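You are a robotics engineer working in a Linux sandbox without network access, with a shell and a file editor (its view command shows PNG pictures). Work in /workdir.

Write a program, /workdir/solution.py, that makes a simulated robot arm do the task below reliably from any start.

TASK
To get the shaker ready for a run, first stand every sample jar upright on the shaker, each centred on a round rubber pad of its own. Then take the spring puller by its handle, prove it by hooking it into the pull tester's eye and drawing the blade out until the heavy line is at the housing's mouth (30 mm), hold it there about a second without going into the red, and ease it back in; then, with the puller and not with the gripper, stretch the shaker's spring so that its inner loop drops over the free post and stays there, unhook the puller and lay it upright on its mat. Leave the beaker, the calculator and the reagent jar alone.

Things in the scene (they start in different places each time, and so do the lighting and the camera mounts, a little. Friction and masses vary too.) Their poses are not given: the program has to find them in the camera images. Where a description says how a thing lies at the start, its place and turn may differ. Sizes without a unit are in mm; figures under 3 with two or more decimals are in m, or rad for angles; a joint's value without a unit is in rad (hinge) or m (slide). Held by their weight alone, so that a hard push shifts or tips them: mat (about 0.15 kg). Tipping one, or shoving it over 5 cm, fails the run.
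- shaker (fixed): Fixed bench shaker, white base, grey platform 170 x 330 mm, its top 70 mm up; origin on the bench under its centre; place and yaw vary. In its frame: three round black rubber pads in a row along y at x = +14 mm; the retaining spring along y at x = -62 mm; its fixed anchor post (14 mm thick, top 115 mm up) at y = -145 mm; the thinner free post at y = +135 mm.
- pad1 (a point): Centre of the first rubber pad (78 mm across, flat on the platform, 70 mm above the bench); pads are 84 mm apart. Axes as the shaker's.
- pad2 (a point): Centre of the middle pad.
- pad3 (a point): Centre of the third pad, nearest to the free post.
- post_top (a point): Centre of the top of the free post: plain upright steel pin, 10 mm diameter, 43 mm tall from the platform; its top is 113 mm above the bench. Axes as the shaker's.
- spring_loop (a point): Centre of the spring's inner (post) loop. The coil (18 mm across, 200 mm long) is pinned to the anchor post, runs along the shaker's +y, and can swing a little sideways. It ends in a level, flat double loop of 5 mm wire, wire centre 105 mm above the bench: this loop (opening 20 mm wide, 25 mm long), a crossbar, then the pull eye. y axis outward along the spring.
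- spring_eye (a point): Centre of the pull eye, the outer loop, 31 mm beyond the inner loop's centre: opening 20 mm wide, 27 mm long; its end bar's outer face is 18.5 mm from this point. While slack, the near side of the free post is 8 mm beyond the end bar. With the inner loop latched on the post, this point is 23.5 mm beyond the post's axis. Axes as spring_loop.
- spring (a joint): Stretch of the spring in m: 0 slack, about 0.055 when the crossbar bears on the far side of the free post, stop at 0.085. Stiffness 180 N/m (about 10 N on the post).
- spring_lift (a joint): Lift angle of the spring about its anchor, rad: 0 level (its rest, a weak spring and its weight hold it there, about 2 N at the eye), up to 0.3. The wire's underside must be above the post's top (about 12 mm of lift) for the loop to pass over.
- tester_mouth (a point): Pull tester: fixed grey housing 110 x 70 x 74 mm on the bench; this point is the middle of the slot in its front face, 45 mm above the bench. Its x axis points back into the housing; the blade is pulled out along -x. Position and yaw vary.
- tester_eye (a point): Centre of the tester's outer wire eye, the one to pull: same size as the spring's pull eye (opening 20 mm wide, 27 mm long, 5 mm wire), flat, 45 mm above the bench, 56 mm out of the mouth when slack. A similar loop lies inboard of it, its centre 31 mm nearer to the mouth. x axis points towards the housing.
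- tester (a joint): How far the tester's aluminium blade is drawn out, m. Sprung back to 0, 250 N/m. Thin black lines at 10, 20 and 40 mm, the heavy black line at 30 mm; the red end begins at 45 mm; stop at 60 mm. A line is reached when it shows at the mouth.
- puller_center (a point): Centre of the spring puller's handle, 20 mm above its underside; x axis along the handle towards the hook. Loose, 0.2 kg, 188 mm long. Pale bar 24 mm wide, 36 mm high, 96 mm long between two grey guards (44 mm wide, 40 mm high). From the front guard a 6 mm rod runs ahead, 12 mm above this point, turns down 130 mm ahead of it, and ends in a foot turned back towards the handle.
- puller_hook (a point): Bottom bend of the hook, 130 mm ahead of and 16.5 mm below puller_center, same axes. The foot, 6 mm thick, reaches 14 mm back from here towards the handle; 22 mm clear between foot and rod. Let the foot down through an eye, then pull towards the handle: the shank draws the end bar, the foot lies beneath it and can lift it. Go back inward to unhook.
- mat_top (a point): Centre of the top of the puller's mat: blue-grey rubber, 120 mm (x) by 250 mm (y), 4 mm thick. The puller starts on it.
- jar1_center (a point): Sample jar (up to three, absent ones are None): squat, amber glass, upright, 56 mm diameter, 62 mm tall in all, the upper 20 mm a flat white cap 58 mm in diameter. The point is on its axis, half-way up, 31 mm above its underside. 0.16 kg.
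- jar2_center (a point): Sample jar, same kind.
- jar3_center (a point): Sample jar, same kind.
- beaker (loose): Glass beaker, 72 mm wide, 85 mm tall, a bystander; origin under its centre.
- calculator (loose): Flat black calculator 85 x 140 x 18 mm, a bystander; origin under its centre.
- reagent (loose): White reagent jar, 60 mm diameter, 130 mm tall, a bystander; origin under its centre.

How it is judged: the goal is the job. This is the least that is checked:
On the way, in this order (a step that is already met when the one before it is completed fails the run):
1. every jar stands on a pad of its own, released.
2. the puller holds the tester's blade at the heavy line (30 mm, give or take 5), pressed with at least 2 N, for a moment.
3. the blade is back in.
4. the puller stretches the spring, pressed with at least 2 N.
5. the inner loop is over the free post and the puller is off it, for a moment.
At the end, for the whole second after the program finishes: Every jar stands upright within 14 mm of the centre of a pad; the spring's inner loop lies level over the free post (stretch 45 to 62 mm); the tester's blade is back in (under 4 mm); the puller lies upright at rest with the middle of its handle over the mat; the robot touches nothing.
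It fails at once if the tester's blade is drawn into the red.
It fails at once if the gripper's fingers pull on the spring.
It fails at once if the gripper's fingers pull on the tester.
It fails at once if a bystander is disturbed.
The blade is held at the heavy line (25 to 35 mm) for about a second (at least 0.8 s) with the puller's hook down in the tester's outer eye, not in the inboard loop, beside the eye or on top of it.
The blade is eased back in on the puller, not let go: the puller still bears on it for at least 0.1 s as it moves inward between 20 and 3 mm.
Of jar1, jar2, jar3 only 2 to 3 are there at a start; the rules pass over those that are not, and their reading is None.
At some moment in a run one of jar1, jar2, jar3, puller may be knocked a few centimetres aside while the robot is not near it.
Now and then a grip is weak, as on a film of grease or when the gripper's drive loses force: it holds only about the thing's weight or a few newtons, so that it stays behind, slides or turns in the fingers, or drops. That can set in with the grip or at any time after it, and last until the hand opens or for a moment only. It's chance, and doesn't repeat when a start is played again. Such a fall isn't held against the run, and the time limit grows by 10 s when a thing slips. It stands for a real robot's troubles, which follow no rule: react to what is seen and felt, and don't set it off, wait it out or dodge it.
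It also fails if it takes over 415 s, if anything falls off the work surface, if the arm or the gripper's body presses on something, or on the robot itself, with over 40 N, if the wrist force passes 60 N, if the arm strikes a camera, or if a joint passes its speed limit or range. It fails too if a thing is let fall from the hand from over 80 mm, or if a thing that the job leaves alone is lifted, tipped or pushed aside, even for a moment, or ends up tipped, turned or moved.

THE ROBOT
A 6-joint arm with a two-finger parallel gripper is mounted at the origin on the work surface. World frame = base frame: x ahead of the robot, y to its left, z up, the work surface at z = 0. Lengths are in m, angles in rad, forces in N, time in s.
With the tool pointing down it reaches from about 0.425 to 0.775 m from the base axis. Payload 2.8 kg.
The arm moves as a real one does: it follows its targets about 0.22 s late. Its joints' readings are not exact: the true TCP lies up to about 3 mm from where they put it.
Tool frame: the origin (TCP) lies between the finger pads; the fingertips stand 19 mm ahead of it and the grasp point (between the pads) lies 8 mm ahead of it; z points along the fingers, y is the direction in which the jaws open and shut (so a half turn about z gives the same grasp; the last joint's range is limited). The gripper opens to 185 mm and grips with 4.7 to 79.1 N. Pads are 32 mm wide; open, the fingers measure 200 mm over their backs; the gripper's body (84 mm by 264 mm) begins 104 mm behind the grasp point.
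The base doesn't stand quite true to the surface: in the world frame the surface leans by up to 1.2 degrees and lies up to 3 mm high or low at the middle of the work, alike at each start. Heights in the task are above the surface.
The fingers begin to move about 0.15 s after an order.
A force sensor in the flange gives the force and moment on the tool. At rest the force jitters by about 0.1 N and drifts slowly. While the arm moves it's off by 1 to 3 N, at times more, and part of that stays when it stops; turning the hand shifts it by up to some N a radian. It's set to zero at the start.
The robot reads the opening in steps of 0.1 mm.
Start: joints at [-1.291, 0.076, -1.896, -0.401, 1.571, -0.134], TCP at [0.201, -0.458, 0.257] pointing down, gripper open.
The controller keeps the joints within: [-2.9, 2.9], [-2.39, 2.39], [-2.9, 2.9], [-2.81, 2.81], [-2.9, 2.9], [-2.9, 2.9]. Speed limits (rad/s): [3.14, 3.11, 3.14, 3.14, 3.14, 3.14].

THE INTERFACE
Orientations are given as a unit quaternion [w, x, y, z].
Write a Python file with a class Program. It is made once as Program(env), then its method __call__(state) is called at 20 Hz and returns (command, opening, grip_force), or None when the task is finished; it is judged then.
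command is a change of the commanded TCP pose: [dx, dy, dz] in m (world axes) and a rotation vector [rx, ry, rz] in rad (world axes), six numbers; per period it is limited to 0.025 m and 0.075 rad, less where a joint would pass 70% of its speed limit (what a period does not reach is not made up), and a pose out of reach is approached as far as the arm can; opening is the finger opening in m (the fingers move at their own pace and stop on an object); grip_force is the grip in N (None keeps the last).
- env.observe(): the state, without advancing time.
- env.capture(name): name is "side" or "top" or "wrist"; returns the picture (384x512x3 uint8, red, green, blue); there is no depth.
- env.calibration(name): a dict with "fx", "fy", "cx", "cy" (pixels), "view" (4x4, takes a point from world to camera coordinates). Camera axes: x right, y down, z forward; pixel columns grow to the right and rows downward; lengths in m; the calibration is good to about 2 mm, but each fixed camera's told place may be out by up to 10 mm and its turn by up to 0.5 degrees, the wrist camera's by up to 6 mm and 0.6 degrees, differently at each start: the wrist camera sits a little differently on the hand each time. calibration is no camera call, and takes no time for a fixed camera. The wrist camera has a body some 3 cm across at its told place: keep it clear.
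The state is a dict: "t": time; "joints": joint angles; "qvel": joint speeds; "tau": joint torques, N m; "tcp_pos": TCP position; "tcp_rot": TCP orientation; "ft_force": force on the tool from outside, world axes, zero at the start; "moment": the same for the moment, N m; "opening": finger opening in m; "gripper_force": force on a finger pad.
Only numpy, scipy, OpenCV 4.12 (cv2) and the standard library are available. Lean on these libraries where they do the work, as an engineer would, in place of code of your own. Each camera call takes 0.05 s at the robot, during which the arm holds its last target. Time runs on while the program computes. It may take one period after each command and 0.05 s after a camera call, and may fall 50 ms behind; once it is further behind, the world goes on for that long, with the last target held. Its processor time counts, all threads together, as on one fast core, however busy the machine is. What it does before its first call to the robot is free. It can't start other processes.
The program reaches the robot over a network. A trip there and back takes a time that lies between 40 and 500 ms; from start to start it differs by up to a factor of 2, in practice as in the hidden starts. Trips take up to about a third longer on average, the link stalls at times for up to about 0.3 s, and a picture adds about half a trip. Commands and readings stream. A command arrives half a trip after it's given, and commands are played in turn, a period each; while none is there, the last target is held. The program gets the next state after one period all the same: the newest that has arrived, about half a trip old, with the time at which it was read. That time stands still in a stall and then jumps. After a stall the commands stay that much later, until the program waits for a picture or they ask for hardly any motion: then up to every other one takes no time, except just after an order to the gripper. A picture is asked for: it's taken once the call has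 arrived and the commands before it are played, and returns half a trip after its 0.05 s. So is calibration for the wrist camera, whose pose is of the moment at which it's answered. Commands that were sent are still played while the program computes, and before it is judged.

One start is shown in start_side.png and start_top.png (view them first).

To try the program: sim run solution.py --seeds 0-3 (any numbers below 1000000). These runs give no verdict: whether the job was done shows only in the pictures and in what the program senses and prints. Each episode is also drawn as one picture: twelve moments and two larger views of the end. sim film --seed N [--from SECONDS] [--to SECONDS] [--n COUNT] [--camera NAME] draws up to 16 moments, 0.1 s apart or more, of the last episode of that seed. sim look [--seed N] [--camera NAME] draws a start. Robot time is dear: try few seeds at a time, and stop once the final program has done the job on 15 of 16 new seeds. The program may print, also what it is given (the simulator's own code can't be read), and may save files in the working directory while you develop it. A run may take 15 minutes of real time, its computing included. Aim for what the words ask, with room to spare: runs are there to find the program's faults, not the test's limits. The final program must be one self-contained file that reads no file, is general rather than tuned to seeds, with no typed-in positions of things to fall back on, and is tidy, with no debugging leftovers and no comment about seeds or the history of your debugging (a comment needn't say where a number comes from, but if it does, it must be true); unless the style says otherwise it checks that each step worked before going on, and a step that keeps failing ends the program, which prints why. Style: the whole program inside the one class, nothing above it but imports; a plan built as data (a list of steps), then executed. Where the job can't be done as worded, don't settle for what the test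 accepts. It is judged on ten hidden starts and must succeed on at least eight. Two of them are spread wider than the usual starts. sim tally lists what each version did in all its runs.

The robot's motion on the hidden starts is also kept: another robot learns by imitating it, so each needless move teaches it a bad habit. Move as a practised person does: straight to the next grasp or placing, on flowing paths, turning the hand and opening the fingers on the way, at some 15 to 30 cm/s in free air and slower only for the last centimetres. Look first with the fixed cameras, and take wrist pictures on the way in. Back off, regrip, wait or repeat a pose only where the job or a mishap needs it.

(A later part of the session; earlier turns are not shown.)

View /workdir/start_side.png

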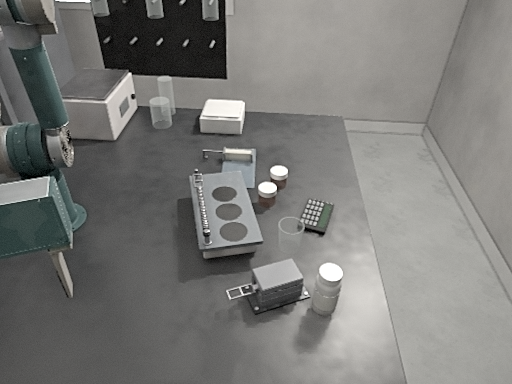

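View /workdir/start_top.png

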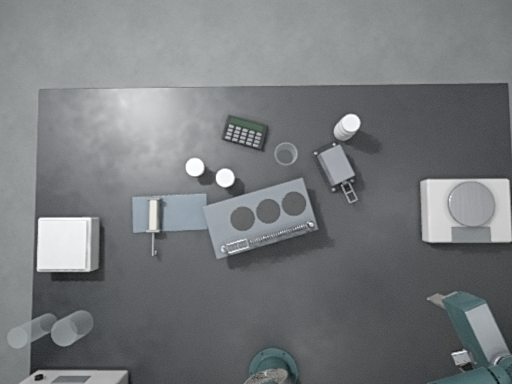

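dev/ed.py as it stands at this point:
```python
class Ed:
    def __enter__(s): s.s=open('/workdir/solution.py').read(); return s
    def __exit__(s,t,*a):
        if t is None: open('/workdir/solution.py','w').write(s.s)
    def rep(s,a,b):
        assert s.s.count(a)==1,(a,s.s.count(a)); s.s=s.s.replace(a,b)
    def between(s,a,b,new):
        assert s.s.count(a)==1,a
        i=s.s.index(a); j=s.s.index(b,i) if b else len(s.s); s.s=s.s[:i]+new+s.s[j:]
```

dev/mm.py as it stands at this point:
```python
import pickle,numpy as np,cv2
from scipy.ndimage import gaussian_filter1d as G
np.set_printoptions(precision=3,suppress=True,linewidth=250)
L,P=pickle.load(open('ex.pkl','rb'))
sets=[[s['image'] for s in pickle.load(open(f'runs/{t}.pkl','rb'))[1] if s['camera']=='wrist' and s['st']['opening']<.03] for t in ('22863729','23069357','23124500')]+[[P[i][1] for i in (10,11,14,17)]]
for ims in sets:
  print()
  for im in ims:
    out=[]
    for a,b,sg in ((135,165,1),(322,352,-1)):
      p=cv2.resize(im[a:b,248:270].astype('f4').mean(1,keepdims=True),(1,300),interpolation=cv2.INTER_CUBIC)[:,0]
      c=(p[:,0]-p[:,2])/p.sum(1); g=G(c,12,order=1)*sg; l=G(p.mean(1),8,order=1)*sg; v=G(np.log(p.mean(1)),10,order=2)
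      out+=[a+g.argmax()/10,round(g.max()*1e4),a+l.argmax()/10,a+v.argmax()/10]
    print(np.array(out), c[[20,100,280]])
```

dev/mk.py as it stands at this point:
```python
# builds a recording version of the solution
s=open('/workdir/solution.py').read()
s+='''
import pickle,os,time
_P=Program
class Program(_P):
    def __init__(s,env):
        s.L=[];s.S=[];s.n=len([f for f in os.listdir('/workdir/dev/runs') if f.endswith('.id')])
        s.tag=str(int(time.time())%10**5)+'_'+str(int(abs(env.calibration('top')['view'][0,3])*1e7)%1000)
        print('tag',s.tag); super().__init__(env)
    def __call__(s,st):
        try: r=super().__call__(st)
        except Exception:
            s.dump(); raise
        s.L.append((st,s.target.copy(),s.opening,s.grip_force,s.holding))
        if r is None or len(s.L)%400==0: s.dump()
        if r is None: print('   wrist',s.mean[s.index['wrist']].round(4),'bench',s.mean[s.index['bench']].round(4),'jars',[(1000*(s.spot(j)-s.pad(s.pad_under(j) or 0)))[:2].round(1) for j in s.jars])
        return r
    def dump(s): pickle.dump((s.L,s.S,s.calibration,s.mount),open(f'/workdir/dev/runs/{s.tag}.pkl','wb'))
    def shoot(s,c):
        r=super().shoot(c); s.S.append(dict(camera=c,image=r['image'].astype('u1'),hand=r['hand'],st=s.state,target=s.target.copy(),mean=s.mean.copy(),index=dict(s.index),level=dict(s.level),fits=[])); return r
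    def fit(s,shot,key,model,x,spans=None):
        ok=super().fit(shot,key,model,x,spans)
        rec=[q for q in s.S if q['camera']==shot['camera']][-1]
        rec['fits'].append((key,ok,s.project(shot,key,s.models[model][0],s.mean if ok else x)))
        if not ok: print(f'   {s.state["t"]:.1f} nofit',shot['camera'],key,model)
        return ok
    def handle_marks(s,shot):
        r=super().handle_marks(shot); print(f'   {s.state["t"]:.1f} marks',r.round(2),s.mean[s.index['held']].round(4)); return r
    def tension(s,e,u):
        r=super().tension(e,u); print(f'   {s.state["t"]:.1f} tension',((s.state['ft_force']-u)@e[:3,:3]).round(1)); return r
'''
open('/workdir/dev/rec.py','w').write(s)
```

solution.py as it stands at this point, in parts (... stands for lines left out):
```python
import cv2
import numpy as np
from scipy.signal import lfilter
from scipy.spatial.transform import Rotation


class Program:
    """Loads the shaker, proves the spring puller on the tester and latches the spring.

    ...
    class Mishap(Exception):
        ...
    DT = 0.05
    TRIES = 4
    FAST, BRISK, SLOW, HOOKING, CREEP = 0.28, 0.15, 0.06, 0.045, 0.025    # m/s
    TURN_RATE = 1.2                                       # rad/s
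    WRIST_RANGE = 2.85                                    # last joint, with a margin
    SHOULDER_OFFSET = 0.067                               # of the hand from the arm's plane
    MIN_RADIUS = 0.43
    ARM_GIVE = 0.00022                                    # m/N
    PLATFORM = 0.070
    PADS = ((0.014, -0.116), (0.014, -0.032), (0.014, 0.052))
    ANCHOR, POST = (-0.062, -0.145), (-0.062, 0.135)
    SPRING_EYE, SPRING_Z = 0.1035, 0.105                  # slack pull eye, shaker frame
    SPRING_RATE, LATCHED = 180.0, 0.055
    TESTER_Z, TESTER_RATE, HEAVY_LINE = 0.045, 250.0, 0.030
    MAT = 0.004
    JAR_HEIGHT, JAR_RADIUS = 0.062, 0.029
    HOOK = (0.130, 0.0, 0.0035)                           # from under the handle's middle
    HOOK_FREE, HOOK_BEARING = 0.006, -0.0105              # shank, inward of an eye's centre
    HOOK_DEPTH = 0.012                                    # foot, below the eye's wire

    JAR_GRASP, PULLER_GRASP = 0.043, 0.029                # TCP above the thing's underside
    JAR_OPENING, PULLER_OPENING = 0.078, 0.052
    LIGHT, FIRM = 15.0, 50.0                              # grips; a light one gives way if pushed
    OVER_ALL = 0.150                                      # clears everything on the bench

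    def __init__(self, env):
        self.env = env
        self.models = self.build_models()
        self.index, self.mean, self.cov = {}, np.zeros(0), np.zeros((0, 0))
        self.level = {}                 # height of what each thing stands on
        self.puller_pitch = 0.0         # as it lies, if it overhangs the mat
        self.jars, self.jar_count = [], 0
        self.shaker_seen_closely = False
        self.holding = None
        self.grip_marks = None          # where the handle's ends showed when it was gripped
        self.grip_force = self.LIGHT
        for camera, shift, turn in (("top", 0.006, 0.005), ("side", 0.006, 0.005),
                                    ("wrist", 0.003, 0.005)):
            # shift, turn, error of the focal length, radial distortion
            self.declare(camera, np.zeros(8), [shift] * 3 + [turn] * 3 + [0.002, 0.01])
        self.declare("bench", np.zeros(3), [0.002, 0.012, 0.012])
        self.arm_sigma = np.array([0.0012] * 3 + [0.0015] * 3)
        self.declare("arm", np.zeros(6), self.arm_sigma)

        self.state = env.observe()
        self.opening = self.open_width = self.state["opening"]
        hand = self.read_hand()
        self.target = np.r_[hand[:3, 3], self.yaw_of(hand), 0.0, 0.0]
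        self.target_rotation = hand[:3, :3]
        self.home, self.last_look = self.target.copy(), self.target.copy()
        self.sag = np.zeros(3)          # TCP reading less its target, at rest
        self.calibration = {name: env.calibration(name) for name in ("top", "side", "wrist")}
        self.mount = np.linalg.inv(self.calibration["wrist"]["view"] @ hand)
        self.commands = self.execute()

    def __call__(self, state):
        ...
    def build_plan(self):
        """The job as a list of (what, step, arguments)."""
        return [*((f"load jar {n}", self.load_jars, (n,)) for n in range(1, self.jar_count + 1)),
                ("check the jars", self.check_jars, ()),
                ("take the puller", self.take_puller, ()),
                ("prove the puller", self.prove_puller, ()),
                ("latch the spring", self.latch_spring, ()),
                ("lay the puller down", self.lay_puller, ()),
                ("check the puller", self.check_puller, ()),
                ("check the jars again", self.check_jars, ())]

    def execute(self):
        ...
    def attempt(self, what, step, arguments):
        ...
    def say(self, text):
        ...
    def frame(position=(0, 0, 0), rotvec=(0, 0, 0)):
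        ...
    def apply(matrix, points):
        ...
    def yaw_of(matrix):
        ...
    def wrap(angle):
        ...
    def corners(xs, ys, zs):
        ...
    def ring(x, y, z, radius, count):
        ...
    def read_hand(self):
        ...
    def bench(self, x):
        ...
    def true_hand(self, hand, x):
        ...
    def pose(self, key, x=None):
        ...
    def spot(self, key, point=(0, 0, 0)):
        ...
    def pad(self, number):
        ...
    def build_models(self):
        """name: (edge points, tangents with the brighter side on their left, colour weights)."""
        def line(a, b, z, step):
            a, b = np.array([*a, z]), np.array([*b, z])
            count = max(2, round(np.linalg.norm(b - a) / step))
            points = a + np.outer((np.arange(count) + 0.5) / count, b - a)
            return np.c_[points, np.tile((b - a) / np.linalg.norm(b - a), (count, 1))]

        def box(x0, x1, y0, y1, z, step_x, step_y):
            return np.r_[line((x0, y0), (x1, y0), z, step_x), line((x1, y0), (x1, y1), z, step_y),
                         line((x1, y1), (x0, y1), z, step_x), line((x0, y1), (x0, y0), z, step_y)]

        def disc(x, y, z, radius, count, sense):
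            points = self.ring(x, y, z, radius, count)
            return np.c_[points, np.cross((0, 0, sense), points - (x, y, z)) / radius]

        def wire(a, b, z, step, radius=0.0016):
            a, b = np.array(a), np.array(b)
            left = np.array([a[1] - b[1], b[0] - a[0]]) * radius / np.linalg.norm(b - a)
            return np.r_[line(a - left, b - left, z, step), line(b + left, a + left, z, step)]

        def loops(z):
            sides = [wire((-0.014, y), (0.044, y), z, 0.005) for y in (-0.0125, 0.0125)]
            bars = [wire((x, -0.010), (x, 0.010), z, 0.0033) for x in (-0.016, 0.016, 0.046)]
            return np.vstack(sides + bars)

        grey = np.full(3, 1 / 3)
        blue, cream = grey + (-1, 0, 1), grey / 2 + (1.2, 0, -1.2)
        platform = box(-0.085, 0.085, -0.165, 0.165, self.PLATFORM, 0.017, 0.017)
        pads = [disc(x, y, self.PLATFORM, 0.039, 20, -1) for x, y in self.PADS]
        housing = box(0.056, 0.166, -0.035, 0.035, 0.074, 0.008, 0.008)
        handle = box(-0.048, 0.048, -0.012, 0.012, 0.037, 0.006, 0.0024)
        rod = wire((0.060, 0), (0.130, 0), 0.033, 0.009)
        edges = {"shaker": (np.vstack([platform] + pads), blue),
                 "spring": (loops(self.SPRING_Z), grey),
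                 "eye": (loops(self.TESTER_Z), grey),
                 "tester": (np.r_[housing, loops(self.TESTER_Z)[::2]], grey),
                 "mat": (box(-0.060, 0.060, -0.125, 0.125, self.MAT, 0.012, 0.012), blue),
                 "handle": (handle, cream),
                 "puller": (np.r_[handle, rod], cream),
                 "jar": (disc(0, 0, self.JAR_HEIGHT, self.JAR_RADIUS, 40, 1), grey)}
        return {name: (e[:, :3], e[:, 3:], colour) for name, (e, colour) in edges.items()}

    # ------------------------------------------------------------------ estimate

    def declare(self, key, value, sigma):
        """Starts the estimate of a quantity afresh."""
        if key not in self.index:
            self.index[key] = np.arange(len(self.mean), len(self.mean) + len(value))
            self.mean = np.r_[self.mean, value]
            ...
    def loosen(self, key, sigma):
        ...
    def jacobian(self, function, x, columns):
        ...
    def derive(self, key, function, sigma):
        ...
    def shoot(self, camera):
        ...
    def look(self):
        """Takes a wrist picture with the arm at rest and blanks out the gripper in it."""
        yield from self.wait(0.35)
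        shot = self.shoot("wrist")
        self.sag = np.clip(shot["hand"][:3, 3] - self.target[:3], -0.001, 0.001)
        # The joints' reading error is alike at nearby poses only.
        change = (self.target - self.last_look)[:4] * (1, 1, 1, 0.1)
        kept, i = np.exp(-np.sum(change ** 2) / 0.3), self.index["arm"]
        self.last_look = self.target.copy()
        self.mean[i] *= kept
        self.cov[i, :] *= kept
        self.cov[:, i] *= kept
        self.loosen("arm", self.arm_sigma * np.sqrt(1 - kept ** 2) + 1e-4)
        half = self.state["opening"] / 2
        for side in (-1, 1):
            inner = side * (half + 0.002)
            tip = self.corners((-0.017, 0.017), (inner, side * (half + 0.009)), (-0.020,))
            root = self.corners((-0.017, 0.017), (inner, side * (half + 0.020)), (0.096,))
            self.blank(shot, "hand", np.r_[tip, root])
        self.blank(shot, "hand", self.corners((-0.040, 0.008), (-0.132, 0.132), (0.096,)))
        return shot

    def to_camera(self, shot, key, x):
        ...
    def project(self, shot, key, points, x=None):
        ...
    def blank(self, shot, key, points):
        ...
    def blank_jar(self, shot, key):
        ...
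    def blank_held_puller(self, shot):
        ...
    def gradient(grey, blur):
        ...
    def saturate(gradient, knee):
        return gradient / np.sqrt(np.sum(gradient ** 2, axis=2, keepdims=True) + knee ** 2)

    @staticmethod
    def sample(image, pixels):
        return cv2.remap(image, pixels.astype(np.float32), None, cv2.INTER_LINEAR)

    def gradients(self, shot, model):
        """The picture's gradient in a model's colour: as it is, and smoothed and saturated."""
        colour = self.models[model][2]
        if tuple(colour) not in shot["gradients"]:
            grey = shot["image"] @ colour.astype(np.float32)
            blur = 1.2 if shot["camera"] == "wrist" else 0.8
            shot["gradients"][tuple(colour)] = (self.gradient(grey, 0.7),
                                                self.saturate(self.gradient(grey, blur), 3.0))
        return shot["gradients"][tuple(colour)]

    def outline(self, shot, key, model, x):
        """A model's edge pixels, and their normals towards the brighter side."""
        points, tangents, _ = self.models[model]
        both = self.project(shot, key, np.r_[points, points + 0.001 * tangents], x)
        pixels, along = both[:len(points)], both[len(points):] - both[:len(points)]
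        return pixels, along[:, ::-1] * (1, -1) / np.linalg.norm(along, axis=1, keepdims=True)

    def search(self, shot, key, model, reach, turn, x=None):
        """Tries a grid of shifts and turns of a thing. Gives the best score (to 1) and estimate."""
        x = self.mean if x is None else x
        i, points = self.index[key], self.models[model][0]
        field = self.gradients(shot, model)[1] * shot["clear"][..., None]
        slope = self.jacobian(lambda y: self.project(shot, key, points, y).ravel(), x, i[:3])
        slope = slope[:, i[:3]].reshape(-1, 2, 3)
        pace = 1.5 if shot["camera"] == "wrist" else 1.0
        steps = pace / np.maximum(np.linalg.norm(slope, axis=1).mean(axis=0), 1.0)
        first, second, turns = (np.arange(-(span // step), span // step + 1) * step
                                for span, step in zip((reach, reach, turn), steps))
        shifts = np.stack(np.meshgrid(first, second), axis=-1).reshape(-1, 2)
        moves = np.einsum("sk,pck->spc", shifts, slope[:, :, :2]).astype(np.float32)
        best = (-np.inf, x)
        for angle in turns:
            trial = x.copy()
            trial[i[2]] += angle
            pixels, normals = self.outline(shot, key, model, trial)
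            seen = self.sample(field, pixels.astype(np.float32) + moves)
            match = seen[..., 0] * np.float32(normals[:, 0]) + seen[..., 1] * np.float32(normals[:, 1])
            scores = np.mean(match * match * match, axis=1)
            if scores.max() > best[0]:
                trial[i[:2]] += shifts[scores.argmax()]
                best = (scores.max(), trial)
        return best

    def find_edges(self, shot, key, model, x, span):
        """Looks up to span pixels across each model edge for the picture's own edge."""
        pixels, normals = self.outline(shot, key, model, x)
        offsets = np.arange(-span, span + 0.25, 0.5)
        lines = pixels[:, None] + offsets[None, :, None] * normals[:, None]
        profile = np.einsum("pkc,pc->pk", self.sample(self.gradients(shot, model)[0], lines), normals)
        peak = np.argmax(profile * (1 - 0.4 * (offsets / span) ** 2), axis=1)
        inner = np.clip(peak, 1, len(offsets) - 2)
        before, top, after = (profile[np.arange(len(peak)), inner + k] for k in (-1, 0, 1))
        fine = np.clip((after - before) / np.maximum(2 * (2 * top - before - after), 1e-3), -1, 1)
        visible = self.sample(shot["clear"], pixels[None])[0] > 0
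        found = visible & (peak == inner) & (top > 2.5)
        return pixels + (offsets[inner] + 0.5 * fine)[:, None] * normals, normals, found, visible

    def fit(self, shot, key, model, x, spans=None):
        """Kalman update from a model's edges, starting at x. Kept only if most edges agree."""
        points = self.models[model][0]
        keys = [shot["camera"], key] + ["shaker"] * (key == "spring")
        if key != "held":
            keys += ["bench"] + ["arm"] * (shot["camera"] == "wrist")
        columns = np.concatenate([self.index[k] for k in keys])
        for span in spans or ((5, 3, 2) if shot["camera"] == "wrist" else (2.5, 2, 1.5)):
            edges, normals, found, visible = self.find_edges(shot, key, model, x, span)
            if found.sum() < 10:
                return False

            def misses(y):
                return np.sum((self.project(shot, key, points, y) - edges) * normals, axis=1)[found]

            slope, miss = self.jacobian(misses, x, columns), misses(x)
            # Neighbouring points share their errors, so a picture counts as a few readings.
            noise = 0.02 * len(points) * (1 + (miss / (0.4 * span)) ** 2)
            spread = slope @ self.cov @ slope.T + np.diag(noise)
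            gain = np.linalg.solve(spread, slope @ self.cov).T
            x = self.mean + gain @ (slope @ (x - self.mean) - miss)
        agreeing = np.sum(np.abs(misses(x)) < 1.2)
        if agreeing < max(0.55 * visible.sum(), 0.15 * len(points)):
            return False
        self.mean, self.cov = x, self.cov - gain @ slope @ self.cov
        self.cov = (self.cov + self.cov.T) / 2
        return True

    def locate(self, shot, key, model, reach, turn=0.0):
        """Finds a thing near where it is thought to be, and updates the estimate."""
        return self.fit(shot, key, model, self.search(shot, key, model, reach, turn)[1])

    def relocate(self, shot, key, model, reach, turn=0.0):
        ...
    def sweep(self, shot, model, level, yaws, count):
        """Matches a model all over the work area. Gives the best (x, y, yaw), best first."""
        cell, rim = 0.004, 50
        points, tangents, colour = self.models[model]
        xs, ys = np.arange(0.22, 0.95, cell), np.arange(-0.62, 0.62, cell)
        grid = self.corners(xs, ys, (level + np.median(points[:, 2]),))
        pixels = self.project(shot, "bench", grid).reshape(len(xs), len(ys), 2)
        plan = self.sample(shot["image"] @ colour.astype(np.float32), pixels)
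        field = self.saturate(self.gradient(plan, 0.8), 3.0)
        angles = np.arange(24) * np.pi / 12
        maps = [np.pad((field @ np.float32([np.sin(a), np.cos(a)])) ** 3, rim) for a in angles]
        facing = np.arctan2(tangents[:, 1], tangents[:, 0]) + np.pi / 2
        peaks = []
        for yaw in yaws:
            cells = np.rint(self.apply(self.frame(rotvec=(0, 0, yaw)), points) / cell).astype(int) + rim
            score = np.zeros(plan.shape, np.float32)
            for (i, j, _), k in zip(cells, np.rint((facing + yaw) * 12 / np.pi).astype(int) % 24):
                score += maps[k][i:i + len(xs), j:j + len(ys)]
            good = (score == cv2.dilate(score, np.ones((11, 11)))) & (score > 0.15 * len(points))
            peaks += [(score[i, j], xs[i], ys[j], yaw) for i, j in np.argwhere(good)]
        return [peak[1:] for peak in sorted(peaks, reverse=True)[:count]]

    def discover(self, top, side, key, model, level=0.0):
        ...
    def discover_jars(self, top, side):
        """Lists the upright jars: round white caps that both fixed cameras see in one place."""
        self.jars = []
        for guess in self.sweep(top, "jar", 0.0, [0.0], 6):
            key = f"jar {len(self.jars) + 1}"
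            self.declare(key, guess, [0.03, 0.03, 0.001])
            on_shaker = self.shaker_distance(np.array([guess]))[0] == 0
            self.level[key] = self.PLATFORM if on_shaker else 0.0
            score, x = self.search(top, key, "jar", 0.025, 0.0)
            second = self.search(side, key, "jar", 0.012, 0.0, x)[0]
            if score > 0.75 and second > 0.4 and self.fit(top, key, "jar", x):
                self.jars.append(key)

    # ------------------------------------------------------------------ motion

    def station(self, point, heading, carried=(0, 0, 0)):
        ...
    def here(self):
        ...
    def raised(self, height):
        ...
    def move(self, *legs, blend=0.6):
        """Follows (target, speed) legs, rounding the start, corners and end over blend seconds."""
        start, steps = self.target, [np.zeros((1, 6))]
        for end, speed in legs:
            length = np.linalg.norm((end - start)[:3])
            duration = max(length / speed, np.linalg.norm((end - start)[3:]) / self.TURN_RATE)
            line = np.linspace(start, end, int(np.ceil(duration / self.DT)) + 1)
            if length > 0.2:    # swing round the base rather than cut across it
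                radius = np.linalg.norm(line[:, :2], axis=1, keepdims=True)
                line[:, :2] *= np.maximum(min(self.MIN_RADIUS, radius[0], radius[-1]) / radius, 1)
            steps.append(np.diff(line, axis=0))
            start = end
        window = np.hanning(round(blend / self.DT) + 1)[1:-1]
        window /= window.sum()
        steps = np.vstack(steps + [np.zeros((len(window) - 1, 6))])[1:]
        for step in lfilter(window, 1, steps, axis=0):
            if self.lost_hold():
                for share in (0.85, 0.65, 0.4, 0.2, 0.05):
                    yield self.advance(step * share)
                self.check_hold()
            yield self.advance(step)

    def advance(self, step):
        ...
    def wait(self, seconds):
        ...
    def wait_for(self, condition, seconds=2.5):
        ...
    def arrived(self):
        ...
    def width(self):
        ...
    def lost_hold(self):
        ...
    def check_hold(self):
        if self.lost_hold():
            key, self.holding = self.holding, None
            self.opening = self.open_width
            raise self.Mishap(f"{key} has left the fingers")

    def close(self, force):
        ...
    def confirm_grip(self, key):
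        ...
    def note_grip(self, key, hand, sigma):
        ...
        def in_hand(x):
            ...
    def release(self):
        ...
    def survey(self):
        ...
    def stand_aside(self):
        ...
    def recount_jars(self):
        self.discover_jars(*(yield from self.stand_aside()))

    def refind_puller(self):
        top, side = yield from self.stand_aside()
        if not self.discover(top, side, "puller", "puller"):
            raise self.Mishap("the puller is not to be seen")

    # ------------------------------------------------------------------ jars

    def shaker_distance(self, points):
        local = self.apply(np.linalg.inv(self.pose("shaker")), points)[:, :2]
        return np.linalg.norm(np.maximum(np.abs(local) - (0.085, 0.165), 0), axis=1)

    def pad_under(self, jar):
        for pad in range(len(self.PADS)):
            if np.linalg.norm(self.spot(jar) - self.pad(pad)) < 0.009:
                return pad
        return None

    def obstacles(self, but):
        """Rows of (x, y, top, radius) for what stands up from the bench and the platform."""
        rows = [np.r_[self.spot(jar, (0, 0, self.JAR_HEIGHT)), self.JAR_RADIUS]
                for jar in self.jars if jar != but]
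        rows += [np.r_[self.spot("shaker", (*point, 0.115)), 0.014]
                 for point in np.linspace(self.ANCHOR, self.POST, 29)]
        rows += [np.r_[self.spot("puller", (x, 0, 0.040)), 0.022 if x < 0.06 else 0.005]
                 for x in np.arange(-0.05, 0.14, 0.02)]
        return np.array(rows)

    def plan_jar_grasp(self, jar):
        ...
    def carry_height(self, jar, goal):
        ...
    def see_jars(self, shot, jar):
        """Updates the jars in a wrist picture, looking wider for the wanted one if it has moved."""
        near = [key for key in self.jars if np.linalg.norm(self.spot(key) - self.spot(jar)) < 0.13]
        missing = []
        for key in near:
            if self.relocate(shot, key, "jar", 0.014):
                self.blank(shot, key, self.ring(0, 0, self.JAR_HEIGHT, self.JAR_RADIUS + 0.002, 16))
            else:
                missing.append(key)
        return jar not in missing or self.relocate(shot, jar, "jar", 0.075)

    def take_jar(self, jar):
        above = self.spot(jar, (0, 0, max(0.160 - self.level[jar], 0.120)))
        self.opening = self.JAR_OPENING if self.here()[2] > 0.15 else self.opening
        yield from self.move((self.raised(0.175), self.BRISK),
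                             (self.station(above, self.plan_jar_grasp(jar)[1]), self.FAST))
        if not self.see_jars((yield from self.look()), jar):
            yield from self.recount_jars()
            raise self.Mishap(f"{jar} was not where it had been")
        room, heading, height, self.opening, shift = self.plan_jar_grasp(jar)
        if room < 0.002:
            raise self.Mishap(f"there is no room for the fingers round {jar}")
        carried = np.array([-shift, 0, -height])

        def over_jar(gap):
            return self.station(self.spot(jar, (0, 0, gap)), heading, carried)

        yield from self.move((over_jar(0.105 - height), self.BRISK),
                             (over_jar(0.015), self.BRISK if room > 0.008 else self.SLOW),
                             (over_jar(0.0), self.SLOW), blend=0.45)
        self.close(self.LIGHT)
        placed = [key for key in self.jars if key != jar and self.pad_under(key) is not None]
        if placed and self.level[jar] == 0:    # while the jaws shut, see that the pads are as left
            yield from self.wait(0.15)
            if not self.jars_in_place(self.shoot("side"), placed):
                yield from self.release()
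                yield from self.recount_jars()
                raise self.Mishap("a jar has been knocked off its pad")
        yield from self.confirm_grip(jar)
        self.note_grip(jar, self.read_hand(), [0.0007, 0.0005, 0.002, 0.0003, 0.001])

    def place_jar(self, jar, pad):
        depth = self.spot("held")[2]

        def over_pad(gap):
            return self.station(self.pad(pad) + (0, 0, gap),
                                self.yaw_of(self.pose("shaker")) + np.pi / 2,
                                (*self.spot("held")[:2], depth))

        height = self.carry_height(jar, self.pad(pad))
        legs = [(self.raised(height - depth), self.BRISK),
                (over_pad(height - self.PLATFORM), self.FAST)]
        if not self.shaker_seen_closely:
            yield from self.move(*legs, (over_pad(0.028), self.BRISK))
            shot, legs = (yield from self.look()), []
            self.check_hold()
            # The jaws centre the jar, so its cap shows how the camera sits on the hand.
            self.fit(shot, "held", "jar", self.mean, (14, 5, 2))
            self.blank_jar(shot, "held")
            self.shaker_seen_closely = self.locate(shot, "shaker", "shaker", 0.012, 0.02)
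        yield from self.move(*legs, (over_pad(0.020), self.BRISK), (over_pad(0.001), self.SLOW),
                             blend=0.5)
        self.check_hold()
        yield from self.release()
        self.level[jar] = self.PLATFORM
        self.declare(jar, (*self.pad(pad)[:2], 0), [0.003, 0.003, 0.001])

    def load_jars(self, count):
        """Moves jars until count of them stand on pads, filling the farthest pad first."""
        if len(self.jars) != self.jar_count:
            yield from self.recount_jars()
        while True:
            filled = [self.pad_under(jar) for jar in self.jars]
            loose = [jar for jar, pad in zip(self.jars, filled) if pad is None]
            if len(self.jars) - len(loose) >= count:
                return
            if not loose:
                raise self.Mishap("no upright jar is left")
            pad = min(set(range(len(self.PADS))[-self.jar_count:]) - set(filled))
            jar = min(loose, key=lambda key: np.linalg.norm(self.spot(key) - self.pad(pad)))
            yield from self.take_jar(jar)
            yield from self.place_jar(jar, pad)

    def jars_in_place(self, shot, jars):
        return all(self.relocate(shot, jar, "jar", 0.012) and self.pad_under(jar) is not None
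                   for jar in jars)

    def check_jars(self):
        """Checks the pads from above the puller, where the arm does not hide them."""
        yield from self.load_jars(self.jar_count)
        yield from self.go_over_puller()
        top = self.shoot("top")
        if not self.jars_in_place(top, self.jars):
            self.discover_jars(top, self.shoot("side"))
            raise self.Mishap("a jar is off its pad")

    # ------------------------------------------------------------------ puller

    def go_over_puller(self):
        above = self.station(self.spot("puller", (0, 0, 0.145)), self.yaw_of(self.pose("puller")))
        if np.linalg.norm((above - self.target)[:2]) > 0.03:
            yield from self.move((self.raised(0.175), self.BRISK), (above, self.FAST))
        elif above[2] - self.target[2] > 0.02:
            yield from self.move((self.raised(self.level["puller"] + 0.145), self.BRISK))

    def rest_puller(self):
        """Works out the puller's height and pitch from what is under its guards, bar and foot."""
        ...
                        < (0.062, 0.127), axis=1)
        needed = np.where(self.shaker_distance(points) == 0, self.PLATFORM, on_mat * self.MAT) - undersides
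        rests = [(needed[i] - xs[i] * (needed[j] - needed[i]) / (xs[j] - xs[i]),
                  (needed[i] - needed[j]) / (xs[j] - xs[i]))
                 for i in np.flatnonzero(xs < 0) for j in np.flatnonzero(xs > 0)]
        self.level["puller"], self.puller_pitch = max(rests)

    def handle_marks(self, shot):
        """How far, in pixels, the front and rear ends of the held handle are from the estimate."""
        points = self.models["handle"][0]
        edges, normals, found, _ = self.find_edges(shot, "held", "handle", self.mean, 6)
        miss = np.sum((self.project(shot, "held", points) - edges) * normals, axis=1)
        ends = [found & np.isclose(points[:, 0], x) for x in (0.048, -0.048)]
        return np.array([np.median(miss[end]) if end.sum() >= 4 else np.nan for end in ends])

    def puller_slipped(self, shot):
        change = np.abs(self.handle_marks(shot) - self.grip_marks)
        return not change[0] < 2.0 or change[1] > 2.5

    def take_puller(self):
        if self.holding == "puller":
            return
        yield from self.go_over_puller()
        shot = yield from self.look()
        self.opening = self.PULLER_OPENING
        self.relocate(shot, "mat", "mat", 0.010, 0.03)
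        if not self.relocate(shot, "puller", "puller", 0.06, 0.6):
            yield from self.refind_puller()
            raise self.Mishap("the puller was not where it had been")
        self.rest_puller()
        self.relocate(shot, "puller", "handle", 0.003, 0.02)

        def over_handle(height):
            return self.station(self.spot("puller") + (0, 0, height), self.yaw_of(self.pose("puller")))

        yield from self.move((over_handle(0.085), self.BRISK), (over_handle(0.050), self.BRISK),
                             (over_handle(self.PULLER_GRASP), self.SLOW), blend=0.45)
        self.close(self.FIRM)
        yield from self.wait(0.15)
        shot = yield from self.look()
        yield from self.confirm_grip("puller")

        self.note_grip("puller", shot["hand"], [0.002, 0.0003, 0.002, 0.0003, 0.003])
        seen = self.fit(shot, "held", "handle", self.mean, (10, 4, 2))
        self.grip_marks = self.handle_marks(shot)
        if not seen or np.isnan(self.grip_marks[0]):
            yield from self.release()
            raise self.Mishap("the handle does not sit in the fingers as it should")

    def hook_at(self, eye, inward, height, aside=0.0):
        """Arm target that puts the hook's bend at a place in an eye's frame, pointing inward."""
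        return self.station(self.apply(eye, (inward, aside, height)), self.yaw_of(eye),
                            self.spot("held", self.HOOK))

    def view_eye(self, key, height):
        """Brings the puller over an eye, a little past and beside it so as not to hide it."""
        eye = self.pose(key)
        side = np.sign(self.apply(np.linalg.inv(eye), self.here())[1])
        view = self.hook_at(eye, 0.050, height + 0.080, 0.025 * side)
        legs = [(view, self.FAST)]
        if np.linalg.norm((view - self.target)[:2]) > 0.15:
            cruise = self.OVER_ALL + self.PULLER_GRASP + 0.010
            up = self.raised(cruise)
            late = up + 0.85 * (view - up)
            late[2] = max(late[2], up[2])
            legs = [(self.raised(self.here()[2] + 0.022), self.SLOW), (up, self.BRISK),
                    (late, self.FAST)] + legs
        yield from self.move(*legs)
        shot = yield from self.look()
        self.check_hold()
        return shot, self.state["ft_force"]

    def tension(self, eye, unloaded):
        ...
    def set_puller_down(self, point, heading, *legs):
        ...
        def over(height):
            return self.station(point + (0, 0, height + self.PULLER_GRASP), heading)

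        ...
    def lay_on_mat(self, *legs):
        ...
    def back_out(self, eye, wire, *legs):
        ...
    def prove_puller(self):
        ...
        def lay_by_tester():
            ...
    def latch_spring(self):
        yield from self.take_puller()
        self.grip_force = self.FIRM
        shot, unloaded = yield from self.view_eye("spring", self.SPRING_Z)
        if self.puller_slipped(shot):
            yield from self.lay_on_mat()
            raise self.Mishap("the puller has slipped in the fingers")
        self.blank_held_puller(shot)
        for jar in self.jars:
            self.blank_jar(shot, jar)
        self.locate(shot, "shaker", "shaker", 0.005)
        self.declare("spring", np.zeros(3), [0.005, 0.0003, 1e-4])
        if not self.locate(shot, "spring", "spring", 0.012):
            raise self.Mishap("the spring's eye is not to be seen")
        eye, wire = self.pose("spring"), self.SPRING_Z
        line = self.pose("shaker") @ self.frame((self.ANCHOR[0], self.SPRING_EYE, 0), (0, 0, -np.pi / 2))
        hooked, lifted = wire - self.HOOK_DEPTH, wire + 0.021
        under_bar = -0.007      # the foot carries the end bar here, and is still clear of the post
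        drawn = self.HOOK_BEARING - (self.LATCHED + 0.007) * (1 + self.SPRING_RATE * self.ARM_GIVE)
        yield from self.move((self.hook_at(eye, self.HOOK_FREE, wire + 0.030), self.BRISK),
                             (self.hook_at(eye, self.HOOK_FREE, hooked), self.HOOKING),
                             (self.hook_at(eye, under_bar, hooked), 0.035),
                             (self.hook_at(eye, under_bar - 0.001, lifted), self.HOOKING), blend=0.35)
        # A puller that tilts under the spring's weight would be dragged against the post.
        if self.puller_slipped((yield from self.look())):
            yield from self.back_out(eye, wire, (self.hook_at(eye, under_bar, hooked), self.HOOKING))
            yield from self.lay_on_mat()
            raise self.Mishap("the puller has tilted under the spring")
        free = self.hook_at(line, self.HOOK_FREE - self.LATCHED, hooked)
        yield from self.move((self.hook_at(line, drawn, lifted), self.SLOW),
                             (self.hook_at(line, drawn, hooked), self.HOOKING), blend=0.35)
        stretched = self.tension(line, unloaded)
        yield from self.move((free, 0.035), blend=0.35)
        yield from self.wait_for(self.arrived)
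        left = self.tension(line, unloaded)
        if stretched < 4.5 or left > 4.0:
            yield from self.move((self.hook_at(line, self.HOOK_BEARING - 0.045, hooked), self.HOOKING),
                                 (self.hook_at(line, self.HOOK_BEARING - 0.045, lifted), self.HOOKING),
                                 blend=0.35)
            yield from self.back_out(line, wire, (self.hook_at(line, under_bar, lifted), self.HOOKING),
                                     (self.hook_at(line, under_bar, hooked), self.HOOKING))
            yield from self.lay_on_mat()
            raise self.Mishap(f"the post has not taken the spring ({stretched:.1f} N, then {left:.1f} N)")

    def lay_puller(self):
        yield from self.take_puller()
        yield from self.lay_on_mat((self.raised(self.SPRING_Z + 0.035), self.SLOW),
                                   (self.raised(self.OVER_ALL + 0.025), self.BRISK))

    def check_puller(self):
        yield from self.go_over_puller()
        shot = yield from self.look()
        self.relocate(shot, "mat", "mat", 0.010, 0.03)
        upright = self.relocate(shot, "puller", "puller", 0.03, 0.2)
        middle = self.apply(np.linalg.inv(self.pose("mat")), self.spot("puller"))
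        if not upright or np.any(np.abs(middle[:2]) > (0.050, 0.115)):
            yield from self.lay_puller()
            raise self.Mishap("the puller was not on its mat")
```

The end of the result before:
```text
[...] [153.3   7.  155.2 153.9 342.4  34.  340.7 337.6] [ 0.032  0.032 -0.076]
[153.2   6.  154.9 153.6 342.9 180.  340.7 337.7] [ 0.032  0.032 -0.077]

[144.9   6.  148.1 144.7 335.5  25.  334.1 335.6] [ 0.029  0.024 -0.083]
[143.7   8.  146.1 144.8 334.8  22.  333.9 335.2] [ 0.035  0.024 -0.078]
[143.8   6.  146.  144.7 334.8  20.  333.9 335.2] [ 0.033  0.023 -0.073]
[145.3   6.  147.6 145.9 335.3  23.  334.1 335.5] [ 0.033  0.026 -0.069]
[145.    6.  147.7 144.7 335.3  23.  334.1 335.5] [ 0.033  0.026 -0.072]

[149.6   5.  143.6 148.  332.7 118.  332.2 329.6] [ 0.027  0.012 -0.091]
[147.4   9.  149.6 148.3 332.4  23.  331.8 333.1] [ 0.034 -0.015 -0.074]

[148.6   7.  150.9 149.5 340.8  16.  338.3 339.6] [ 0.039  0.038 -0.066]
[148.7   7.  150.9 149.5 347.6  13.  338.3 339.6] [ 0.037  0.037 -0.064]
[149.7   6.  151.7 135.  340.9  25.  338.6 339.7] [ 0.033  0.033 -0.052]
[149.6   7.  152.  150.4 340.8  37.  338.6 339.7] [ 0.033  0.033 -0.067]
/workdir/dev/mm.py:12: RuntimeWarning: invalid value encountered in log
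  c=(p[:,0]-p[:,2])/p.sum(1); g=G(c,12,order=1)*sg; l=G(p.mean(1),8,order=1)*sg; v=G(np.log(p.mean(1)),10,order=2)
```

```bash
cd /workdir/dev; python3 - <<'E'
from ed import Ed
with Ed() as e:
    e.rep("from scipy.signal","from scipy.ndimage import gaussian_filter1d\nfrom scipy.signal")
    # models with their own edge noise
    e.between('        """name: (edge points','        def line','''        """name: (edge points, tangents with the brighter side on their left, colour weights,
        pixels by which shading may shift an edge)."""
''')
    e.between('        edges = {"shaker"','    # ------------------------------------------------------------------ estimate','''        beside_pads = (handle[:, 0] < 0.015) & (handle[:, 0] > -0.0479)
        edges = {"shaker": (np.vstack([platform] + pads), blue, 0.5),
                 "spring": (loops(self.SPRING_Z), grey, 0.7),
                 "eye": (loops(self.TESTER_Z), grey, 0.6),
                 "tester": (np.r_[housing, loops(self.TESTER_Z)[::2]], grey, 0.7),
                 "mat": (box(-0.060, 0.060, -0.125, 0.125, self.MAT, 0.012, 0.012), blue, 0.8),
                 "puller": (np.r_[handle, rod], cream, 1.5),
                 "handle": (handle, cream, 1.2),
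                 "grip": (handle[~beside_pads], grey, 1.5),
                 "jar": (disc(0, 0, self.JAR_HEIGHT, self.JAR_RADIUS, 40, 1), grey, 0.7)}
        return {name: (e[:, :3], e[:, 3:], *rest) for name, (e, *rest) in edges.items()}

''')
    e.rep("points, tangents, _ = self.models[model]","points, tangents = self.models[model][:2]")
    e.rep("points, tangents, colour = self.models[model]","points, tangents, colour, _ = self.models[model]")
    e.rep("""        points = self.models[model][0]
        keys =""","""        points, _, _, sigma = self.models[model]
        keys =""")
    e.rep("noise = 0.02 * len(points) *","noise = sigma ** 2 * len(points) / 12 *")
    e.between("    def gradients(self","    def outline",'''    def gradients(self, shot, model, blur):
        """The picture's gradient in a model's colour."""
        colour, known = self.models[model][2], shot["gradients"]
        if (*colour, blur) not in known:
            known[(*colour, blur)] = self.gradient(shot["image"] @ np.float32(colour), blur)
        return known[(*colour, blur)]

''')
    e.rep('''        field = self.gradients(shot, model)[1] * shot["clear"][..., None]
''','''        pace = 1.0 if shot["camera"] != "wrist" else 1.5 if reach < 0.03 else 4.0    # pixels
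        field = self.saturate(self.gradients(shot, model, 0.8 * pace), 3.0 / np.sqrt(pace))
        field *= shot["clear"][..., None]
''')
    e.rep('''        pace = 1.5 if shot["camera"] == "wrist" else 1.0
''','')
    e.rep("self.gradients(shot, model)[0]","self.gradients(shot, model, 0.7)")
    e.rep('''        return self.fit(shot, key, model, self.search(shot, key, model, reach, turn)[1])
''','''        x = self.search(shot, key, model, reach, turn)[1]
        if reach >= 0.03:
            x = self.search(shot, key, model, 0.006, min(turn, 0.08), x)[1]
        return self.fit(shot, key, model, x)
''')
    # look: resynchronise
    e.rep('''        self.sag = np.clip(''','''        stopped_short = np.linalg.norm(shot["hand"][:3, 3] - self.target[:3]) > 0.006
        if stopped_short and np.abs(self.state["qvel"]).max() < 0.01:    # at the end of its reach
            self.target[:3], self.target_rotation = shot["hand"][:3, 3], shot["hand"][:3, :3]
            self.target[3] += self.wrap(self.yaw_of(shot["hand"]) - self.target[3])
        self.sag = np.clip(''')
    # jars: which pad
    e.rep('''        self.jars = []
        for guess''','''        self.jars, self.on_pad = [], {}
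        for guess''')
    e.rep('''                self.jars.append(key)
''','''                self.jars.append(key)
                self.on_pad.update({key: pad for pad in range(len(self.PADS))
                                    if np.linalg.norm(self.spot(key) - self.pad(pad)) < 0.006})
''')
    e.rep("        self.jars, self.jar_count = [], 0\n","        self.jars, self.jar_count = [], 0\n        self.on_pad = {}                # jar: number of its pad\n        self.just_counted = self.puller_lost = False\n")
    e.between("    def pad_under","    def obstacles","")
    e.rep('''        self.discover_jars(*(yield from self.stand_aside()))
''','''        self.discover_jars(*(yield from self.stand_aside()))
        self.just_counted = True
''')
    e.rep("self.ANCHOR, self.POST, 29)","self.ANCHOR, np.add(self.POST, (0, 0.03)), 32)")
    e.rep('self.relocate(shot, jar, "jar", 0.075)','self.relocate(shot, jar, "jar", 0.09)')
    e.between("    def take_jar","        room, heading, height, self.opening",'''    def take_jar(self, jar):
        if self.here()[2] > 0.15:
            self.opening = self.JAR_OPENING
        legs = [(self.raised(0.175), self.BRISK)]
        for _ in range(2):      # a jar that has been knocked gets a second look from above
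            expected = self.spot(jar)
            above = expected + (0, 0, max(0.160 - self.level[jar], 0.120))
            yield from self.move(*legs, (self.station(above, self.plan_jar_grasp(jar)[1]), self.FAST))
            if not self.see_jars((yield from self.look()), jar):
                yield from self.recount_jars()
                raise self.Mishap(f"{jar} was not where it had been")
            if np.linalg.norm(self.spot(jar) - expected) < 0.03:
                break
            legs = []
''')
    e.between("        placed = [key for key","        yield from self.confirm_grip(jar)",'''        check_pads, self.just_counted = self.on_pad and not self.just_counted, False
        if check_pads and self.level[jar] == 0:    # while the jaws shut, see that none has moved
            yield from self.wait(0.15)
            if self.not_seen_on_pads(self.shoot("side"), self.on_pad):
                yield from self.release()
                yield from self.recount_jars()
                raise self.Mishap("a jar has been knocked off its pad")
''')
    e.between('''            self.check_hold()
            # The jaws''','''            self.blank_jar(shot, "held")''',"")
    e.rep("        self.level[jar] = self.PLATFORM\n","        self.level[jar], self.on_pad[jar] = self.PLATFORM, pad\n")
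    e.between("        while True:\n            filled","            jar = min(loose",'''        while len(self.on_pad) < count:
            loose = [jar for jar in self.jars if jar not in self.on_pad]
            if not loose:
                raise self.Mishap("no upright jar is left")
            pad = min(set(range(len(self.PADS))[-self.jar_count:]) - set(self.on_pad.values()))
''')
    e.between("    def jars_in_place","    # ------------------------------------------------------------------ puller",'''    def not_seen_on_pads(self, shot, jars):
        return [jar for jar in jars
                if not self.relocate(shot, jar, "jar", 0.012)
                or np.linalg.norm(self.spot(jar) - self.pad(self.on_pad[jar])) > 0.010]

    def check_jars(self):
        """Checks the pads from above the puller, where the arm does not hide them."""
        yield from self.load_jars(self.jar_count)
        yield from self.go_over_puller()
        top = self.shoot("top")
        doubtful = self.not_seen_on_pads(top, self.on_pad)
        if doubtful:
            side = self.shoot("side")
            if self.not_seen_on_pads(side, doubtful):
                self.discover_jars(top, side)
                raise self.Mishap("a jar is off its pad")
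        return top

''')
    e.rep('''            self.opening = self.open_width
            raise''','''            self.opening = self.open_width
            if np.linalg.norm(self.state["tcp_pos"][:2] - self.spot(key)[:2]) > 0.08:
                self.puller_lost = key == "puller"      # it fell on the way, and must be looked for
                self.jars = [jar for jar in self.jars if jar != key]
            raise''')
    e.rep('''            raise self.Mishap("the puller is not to be seen")
''','''            raise self.Mishap("the puller is not to be seen")
        self.puller_lost = False
''')
    # puller
    e.between("    def handle_marks","    def hook_at",'''    def handle_marks(self, shot):
        """Pixels by which the held handle's front end, the crevice there and its rear end lie
        off the estimate."""
        points = self.models["grip"][0]
        edges, normals, found, _ = self.find_edges(shot, "held", "grip", self.mean, 8)
        pixels = self.project(shot, "held", points)
        miss = np.sum((edges - pixels) * normals, axis=1)
        front, rear = (np.isclose(points[:, 0], x) for x in (0.048, -0.048))
        offsets = np.arange(-8, 8.1, 0.25)
        lines = pixels[front, None] + offsets[None, :, None] * normals[front, None]
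        shade = np.log(1 + self.sample(shot["image"], lines).mean(axis=(0, 2)))
        crevice = offsets[4:-4][gaussian_filter1d(shade, 4, order=2)[4:-4].argmax()]
        ends = [np.median(miss[end & found]) if np.sum(end & found) >= 4 else np.nan
                for end in (front, rear)]
        return np.array([ends[0], crevice, ends[1]])

    def puller_slipped(self, shot):
        self.check_hold()
        change = np.abs(self.handle_marks(shot) - self.grip_marks)
        return bool(np.any(~(change < (5.0, 2.4, 1.8)) & ~np.isnan(self.grip_marks)))

    def see_puller(self):
        """Looks at the puller from above, and once more if it has been knocked."""
        for _ in range(2):
            expected = self.spot("puller")
            yield from self.go_over_puller()
            shot = yield from self.look()
            self.relocate(shot, "mat", "mat", 0.03, 0.15)
            if not self.relocate(shot, "puller", "puller", 0.09, 1.0):
                self.puller_lost = True
                raise self.Mishap("the puller is not where it was")
            self.rest_puller()
            self.relocate(shot, "puller", "handle", 0.003, 0.02)
            if np.linalg.norm((self.spot("puller") - expected)[:2]) < 0.035:
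                return

    def take_puller(self):
        if self.holding == "puller":
            return
        yield from self.see_puller()

        def over_handle(height):
            return self.station(self.spot("puller", (-self.GRIP_BACK, 0, height)),
                                self.yaw_of(self.pose("puller")))

        self.opening = self.PULLER_OPENING
        yield from self.move((over_handle(0.085), self.BRISK), (over_handle(0.050), self.BRISK),
                             (over_handle(self.PULLER_GRASP), self.SLOW), blend=0.45)
        self.close(self.FIRM)
        yield from self.wait(0.15)
        shot = yield from self.look()
        yield from self.confirm_grip("puller")
        self.note_grip("puller", shot["hand"], [0.002, 0.0003, 0.002, 0.0003, 0.003])
        self.fit(shot, "held", "grip", self.mean, (10, 5, 3))
        self.grip_marks = self.handle_marks(shot)
        if not abs(self.grip_marks[0]) < 6:
            yield from self.release()
            raise self.Mishap("the handle does not sit in the fingers as it should")

''')
    e.rep('''    def go_over_puller(self):
''','''    def go_over_puller(self):
        if self.puller_lost:
            yield from self.refind_puller()
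''')
    e.rep("    JAR_OPENING, PULLER","    GRIP_BACK = 0.006                                     # keeps the handle's rear end in view\n    JAR_OPENING, PULLER")
    e.between("        view = self.hook_at(eye, 0.050","        yield from self.move(*legs)\n        shot",'''        view = self.hook_at(eye, 0.055, height + 0.080, 0.025 * side)
        far = np.linalg.norm((view - self.target)[:2]) > 0.15
        up = self.raised(self.OVER_ALL + self.PULLER_GRASP + 0.010 if far else height + 0.085)
        late = up + 0.85 * (view - up)
        late[2] = max(late[2], up[2])
        legs = [(self.raised(min(self.here()[2] + 0.022, 0.08)), self.SLOW), (up, self.BRISK),
                (late, self.FAST), (view, self.FAST)]
''')
    e.rep('''        shot = yield from self.look()
        self.check_hold()
        return shot, self.state''','''        shot = yield from self.look()
        return shot, self.state''')
    e.rep("return self.station(point + (0, 0, height + self.PULLER_GRASP), heading)","return self.station(point + (0, 0, height + self.PULLER_GRASP), heading,\n                                (self.GRIP_BACK, 0, 0))")
    e.rep("stretched < 4.5","stretched < 7.0")
    e.rep('''("check the puller", self.check_puller, ()),
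                ("check the jars again", self.check_jars, ())]''','''("check the result", self.check_result, ())]''')
    e.between("    def check_puller",None,'''    def spring_score(self, shot, stretch):
        self.declare("spring", (0, stretch, 0), [0.005, 0.002, 1e-4])
        return self.search(shot, "spring", "spring", 0.005, 0.0)[0]

    def check_result(self):
        yield from self.load_jars(self.jar_count)
        yield from self.see_puller()
        middle = self.apply(np.linalg.inv(self.pose("mat")), self.spot("puller"))
        if np.any(np.abs(middle[:2]) > (0.050, 0.115)):
            yield from self.lay_puller()
            raise self.Mishap("the puller was not on its mat")
        top = yield from self.check_jars()
        if self.spring_score(top, 0.0) > self.spring_score(top, self.LATCHED) + 0.1:
            yield from self.latch_spring()
            yield from self.lay_puller()
            raise self.Mishap("the spring had not stayed on the post")
''')
E
python3 - <<'E'
s=open('/workdir/dev/mk.py').read()
s=s.replace("[(1000*(s.spot(j)-s.pad(s.pad_under(j) or 0)))[:2].round(1) for j in s.jars]","[(1000*(s.spot(j)-s.pad(p)))[:2].round(1).tolist() for j,p in s.on_pad.items()]")
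s=s.replace("    def tension(","    def spring_score(s,*a):\n        r=super().spring_score(*a); print('   spring score',a[1],round(float(r),2)); return r\n    def tension(")
s=s.replace("rec['fits'].append(","rec['after']=s.mean.copy(); rec['fits'].append(")
open('/workdir/dev/mk.py','w').write(s)
E
cd ..; python3 dev/mk.py; time sim run dev/rec.py --seeds 6,7,0,3
```

```text
seed 6: ran (98.21 s, 2.36 s of it while the program computed)
  peaks (forces smoothed over 0.04 s; joint_speed as a share of its limit): {'wrist_N': 11.8, 'joint_speed': 0.47}
  printed:
    tag 23437_700
       20.1 nofit side jar 2 jar
      25.2 s  load jar 2: a jar has been knocked off its pad
      39.6 s  load jar 2: jar 2 has left the fingers
       54.4 nofit wrist held grip
       54.4 marks [-2.14 -3.5  -2.25] [ 0.0057 -0.0298  0.022   0.      0.    ]
       60.3 marks [-0.46 -3.   -3.13] [ 0.0057 -0.0298  0.022   0.      0.    ]
       64.1 tension [ 7.7  0.2 -2. ]
       64.1 marks [-0.43 -3.25 -3.12] [ 0.0056 -0.03    0.0219  0.      0.    ]
       70.5 marks [  nan -6.   -0.52] [ 0.0056 -0.03    0.0219  0.      0.    ]
      73.9 s  latch the spring: the puller has slipped in the fingers
       79.0 marks [-0.95 -2.25 -1.96] [ 0.0056 -0.0285  0.0038 -0.     -0.0001]
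       82.9 marks [-0.92 -2.25 -1.97] [ 0.0056 -0.0285  0.0038 -0.     -0.0001]
       86.7 marks [-0.89 -2.25 -1.9 ] [ 0.0054 -0.0284  0.004  -0.0001 -0.0002]
       88.9 tension [11.6 -0.2 -1.4]
       90.5 tension [ 0.4 -0.2 -0.3]
       spring score 0.0 0.04
       spring score 0.055 0.34
      96.6 s  done
       wrist [ 0.0029 -0.0006  0.0003 -0.0011 -0.0011 -0.0029 -0.0006  0.0067] bench [0.0002 0.0125 0.0066] jars [[2.0, 2.2], [0.7, 1.4]]
seed 7: ran (108.44 s, 2.44 s of it while the program computed)
  peaks (forces smoothed over 0.04 s; joint_speed as a share of its limit): {'wrist_N': 11.95, 'joint_speed': 0.48}
  printed:
    tag 23437_904
      12.5 s  load jar 1: jar 1 has left the fingers
       28.6 nofit side jar 1 jar
      34.1 s  load jar 2: a jar has been knocked off its pad
       75.3 marks [-0.47 -4.75 -1.04] [ 0.0065 -0.0288  0.0014  0.      0.    ]
       81.1 marks [-2.37 -4.   -0.78] [ 0.0065 -0.0288  0.0014  0.      0.    ]
       85.1 tension [ 7.3 -0.4 -1.3]
       85.1 marks [-2.23 -4.25 -0.77] [ 0.0066 -0.0288  0.0012  0.      0.    ]
       91.9 marks [-2.46 -4.25 -1.08] [ 0.0066 -0.0288  0.0012  0.      0.    ]
       96.0 marks [-2.44 -4.25 -1.05] [ 0.0083 -0.0286 -0.0002  0.      0.0001]
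       98.2 tension [10.3 -0.1 -2.3]
       100.0 tension [-0.3 -0.3  0.3]
       spring score 0.0 0.07
       spring score 0.055 0.37
     106.7 s  done
       wrist [-0.0005  0.001   0.0029  0.0002 -0.0004 -0.0016 -0.0009 -0.0035] bench [-0.0009  0.0128  0.0079] jars [[-0.2, 1.2], [-1.3, 1.0], [-2.3, 0.5]]
seed 0: ran (91.62 s, 2.49 s of it while the program computed)
  peaks (forces smoothed over 0.04 s; joint_speed as a share of its limit): {'wrist_N': 12.18, 'joint_speed': 0.54}
  printed:
    tag 23437_230
       42.8 marks [-0.41 -1.75 -4.23] [ 0.0063 -0.029  -0.0187 -0.     -0.0001]
       48.4 marks [ 0.58 -1.5  -4.65] [ 0.0063 -0.029  -0.0187 -0.     -0.0001]
       52.3 tension [ 7.6 -0.5 -1.7]
       52.3 marks [-0.18 -1.75 -4.68] [ 0.0063 -0.029  -0.0186 -0.     -0.0001]
       58.8 marks [-0.06 -1.5  -4.79] [ 0.0063 -0.029  -0.0186 -0.     -0.0001]
       62.8 marks [-0.19 -1.75 -4.66] [ 0.0078 -0.0293 -0.0171 -0.0001 -0.0003]
       65.0 tension [11.  -0.4 -3.4]
       66.7 tension [ 0.1  0.7 -0.2]
       73.7 nofit top jar 1 jar
       74.4 nofit side jar 1 jar
      74.4 s  check the result: a jar is off its pad
       spring score 0.0 -0.01
       spring score 0.055 0.34
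      90.0 s  done
       wrist [ 0.0031  0.0019  0.0023 -0.0016 -0.0044 -0.0054 -0.0007 -0.0064] bench [-0.0008  0.0099  0.0017] jars [[1.4, 1.3], [0.2, 0.1], [-0.0, 0.5]]
seed 3: ran (75.67 s, 2.27 s of it while the program computed)
  peaks (forces smoothed over 0.04 s; joint_speed as a share of its limit): {'wrist_N': 12.27, 'joint_speed': 0.48}
  printed:
    tag 23437_230
       43.1 marks [-0.01 -4.   -0.03] [ 0.0049 -0.0292  0.0245 -0.     -0.0001]
       49.1 marks [-2.32 -3.5   0.38] [ 0.0049 -0.0292  0.0245 -0.     -0.0001]
       53.1 tension [ 7.  -0.4 -1.7]
       53.1 marks [-2.31 -3.5   0.36] [ 0.005  -0.0288  0.0246 -0.     -0.0001]
       59.5 marks [-0.53 -2.75  0.05] [ 0.005  -0.0288  0.0246 -0.     -0.0001]
       63.5 marks [-0.91 -3.    0.02] [ 0.0052 -0.0289  0.0256 -0.     -0.0001]
       65.7 tension [11.   0.2 -1.7]
       67.4 tension [-0.5 -0.3  0.5]
       spring score 0.0 0.06
       spring score 0.055 0.37
      74.0 s  done
       wrist [ 0.0016 -0.0004  0.0006 -0.0015 -0.003  -0.002  -0.0002 -0.0062] bench [-0.0005  0.0068  0.01  ] jars [[2.1, 0.5], [1.8, 0.1], [1.6, -0.8]]
seed 0 drawn, picture: /workdir/pics/film_25_0.png
seed 3 drawn, picture: /workdir/pics/film_25_3.png
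seed 6 drawn, picture: /workdir/pics/film_25_6.png
seed 7 drawn, picture: /workdir/pics/film_25_7.png
4 run

real	1m24.830s
user	0m0.045s
sys	0m0.002s
```

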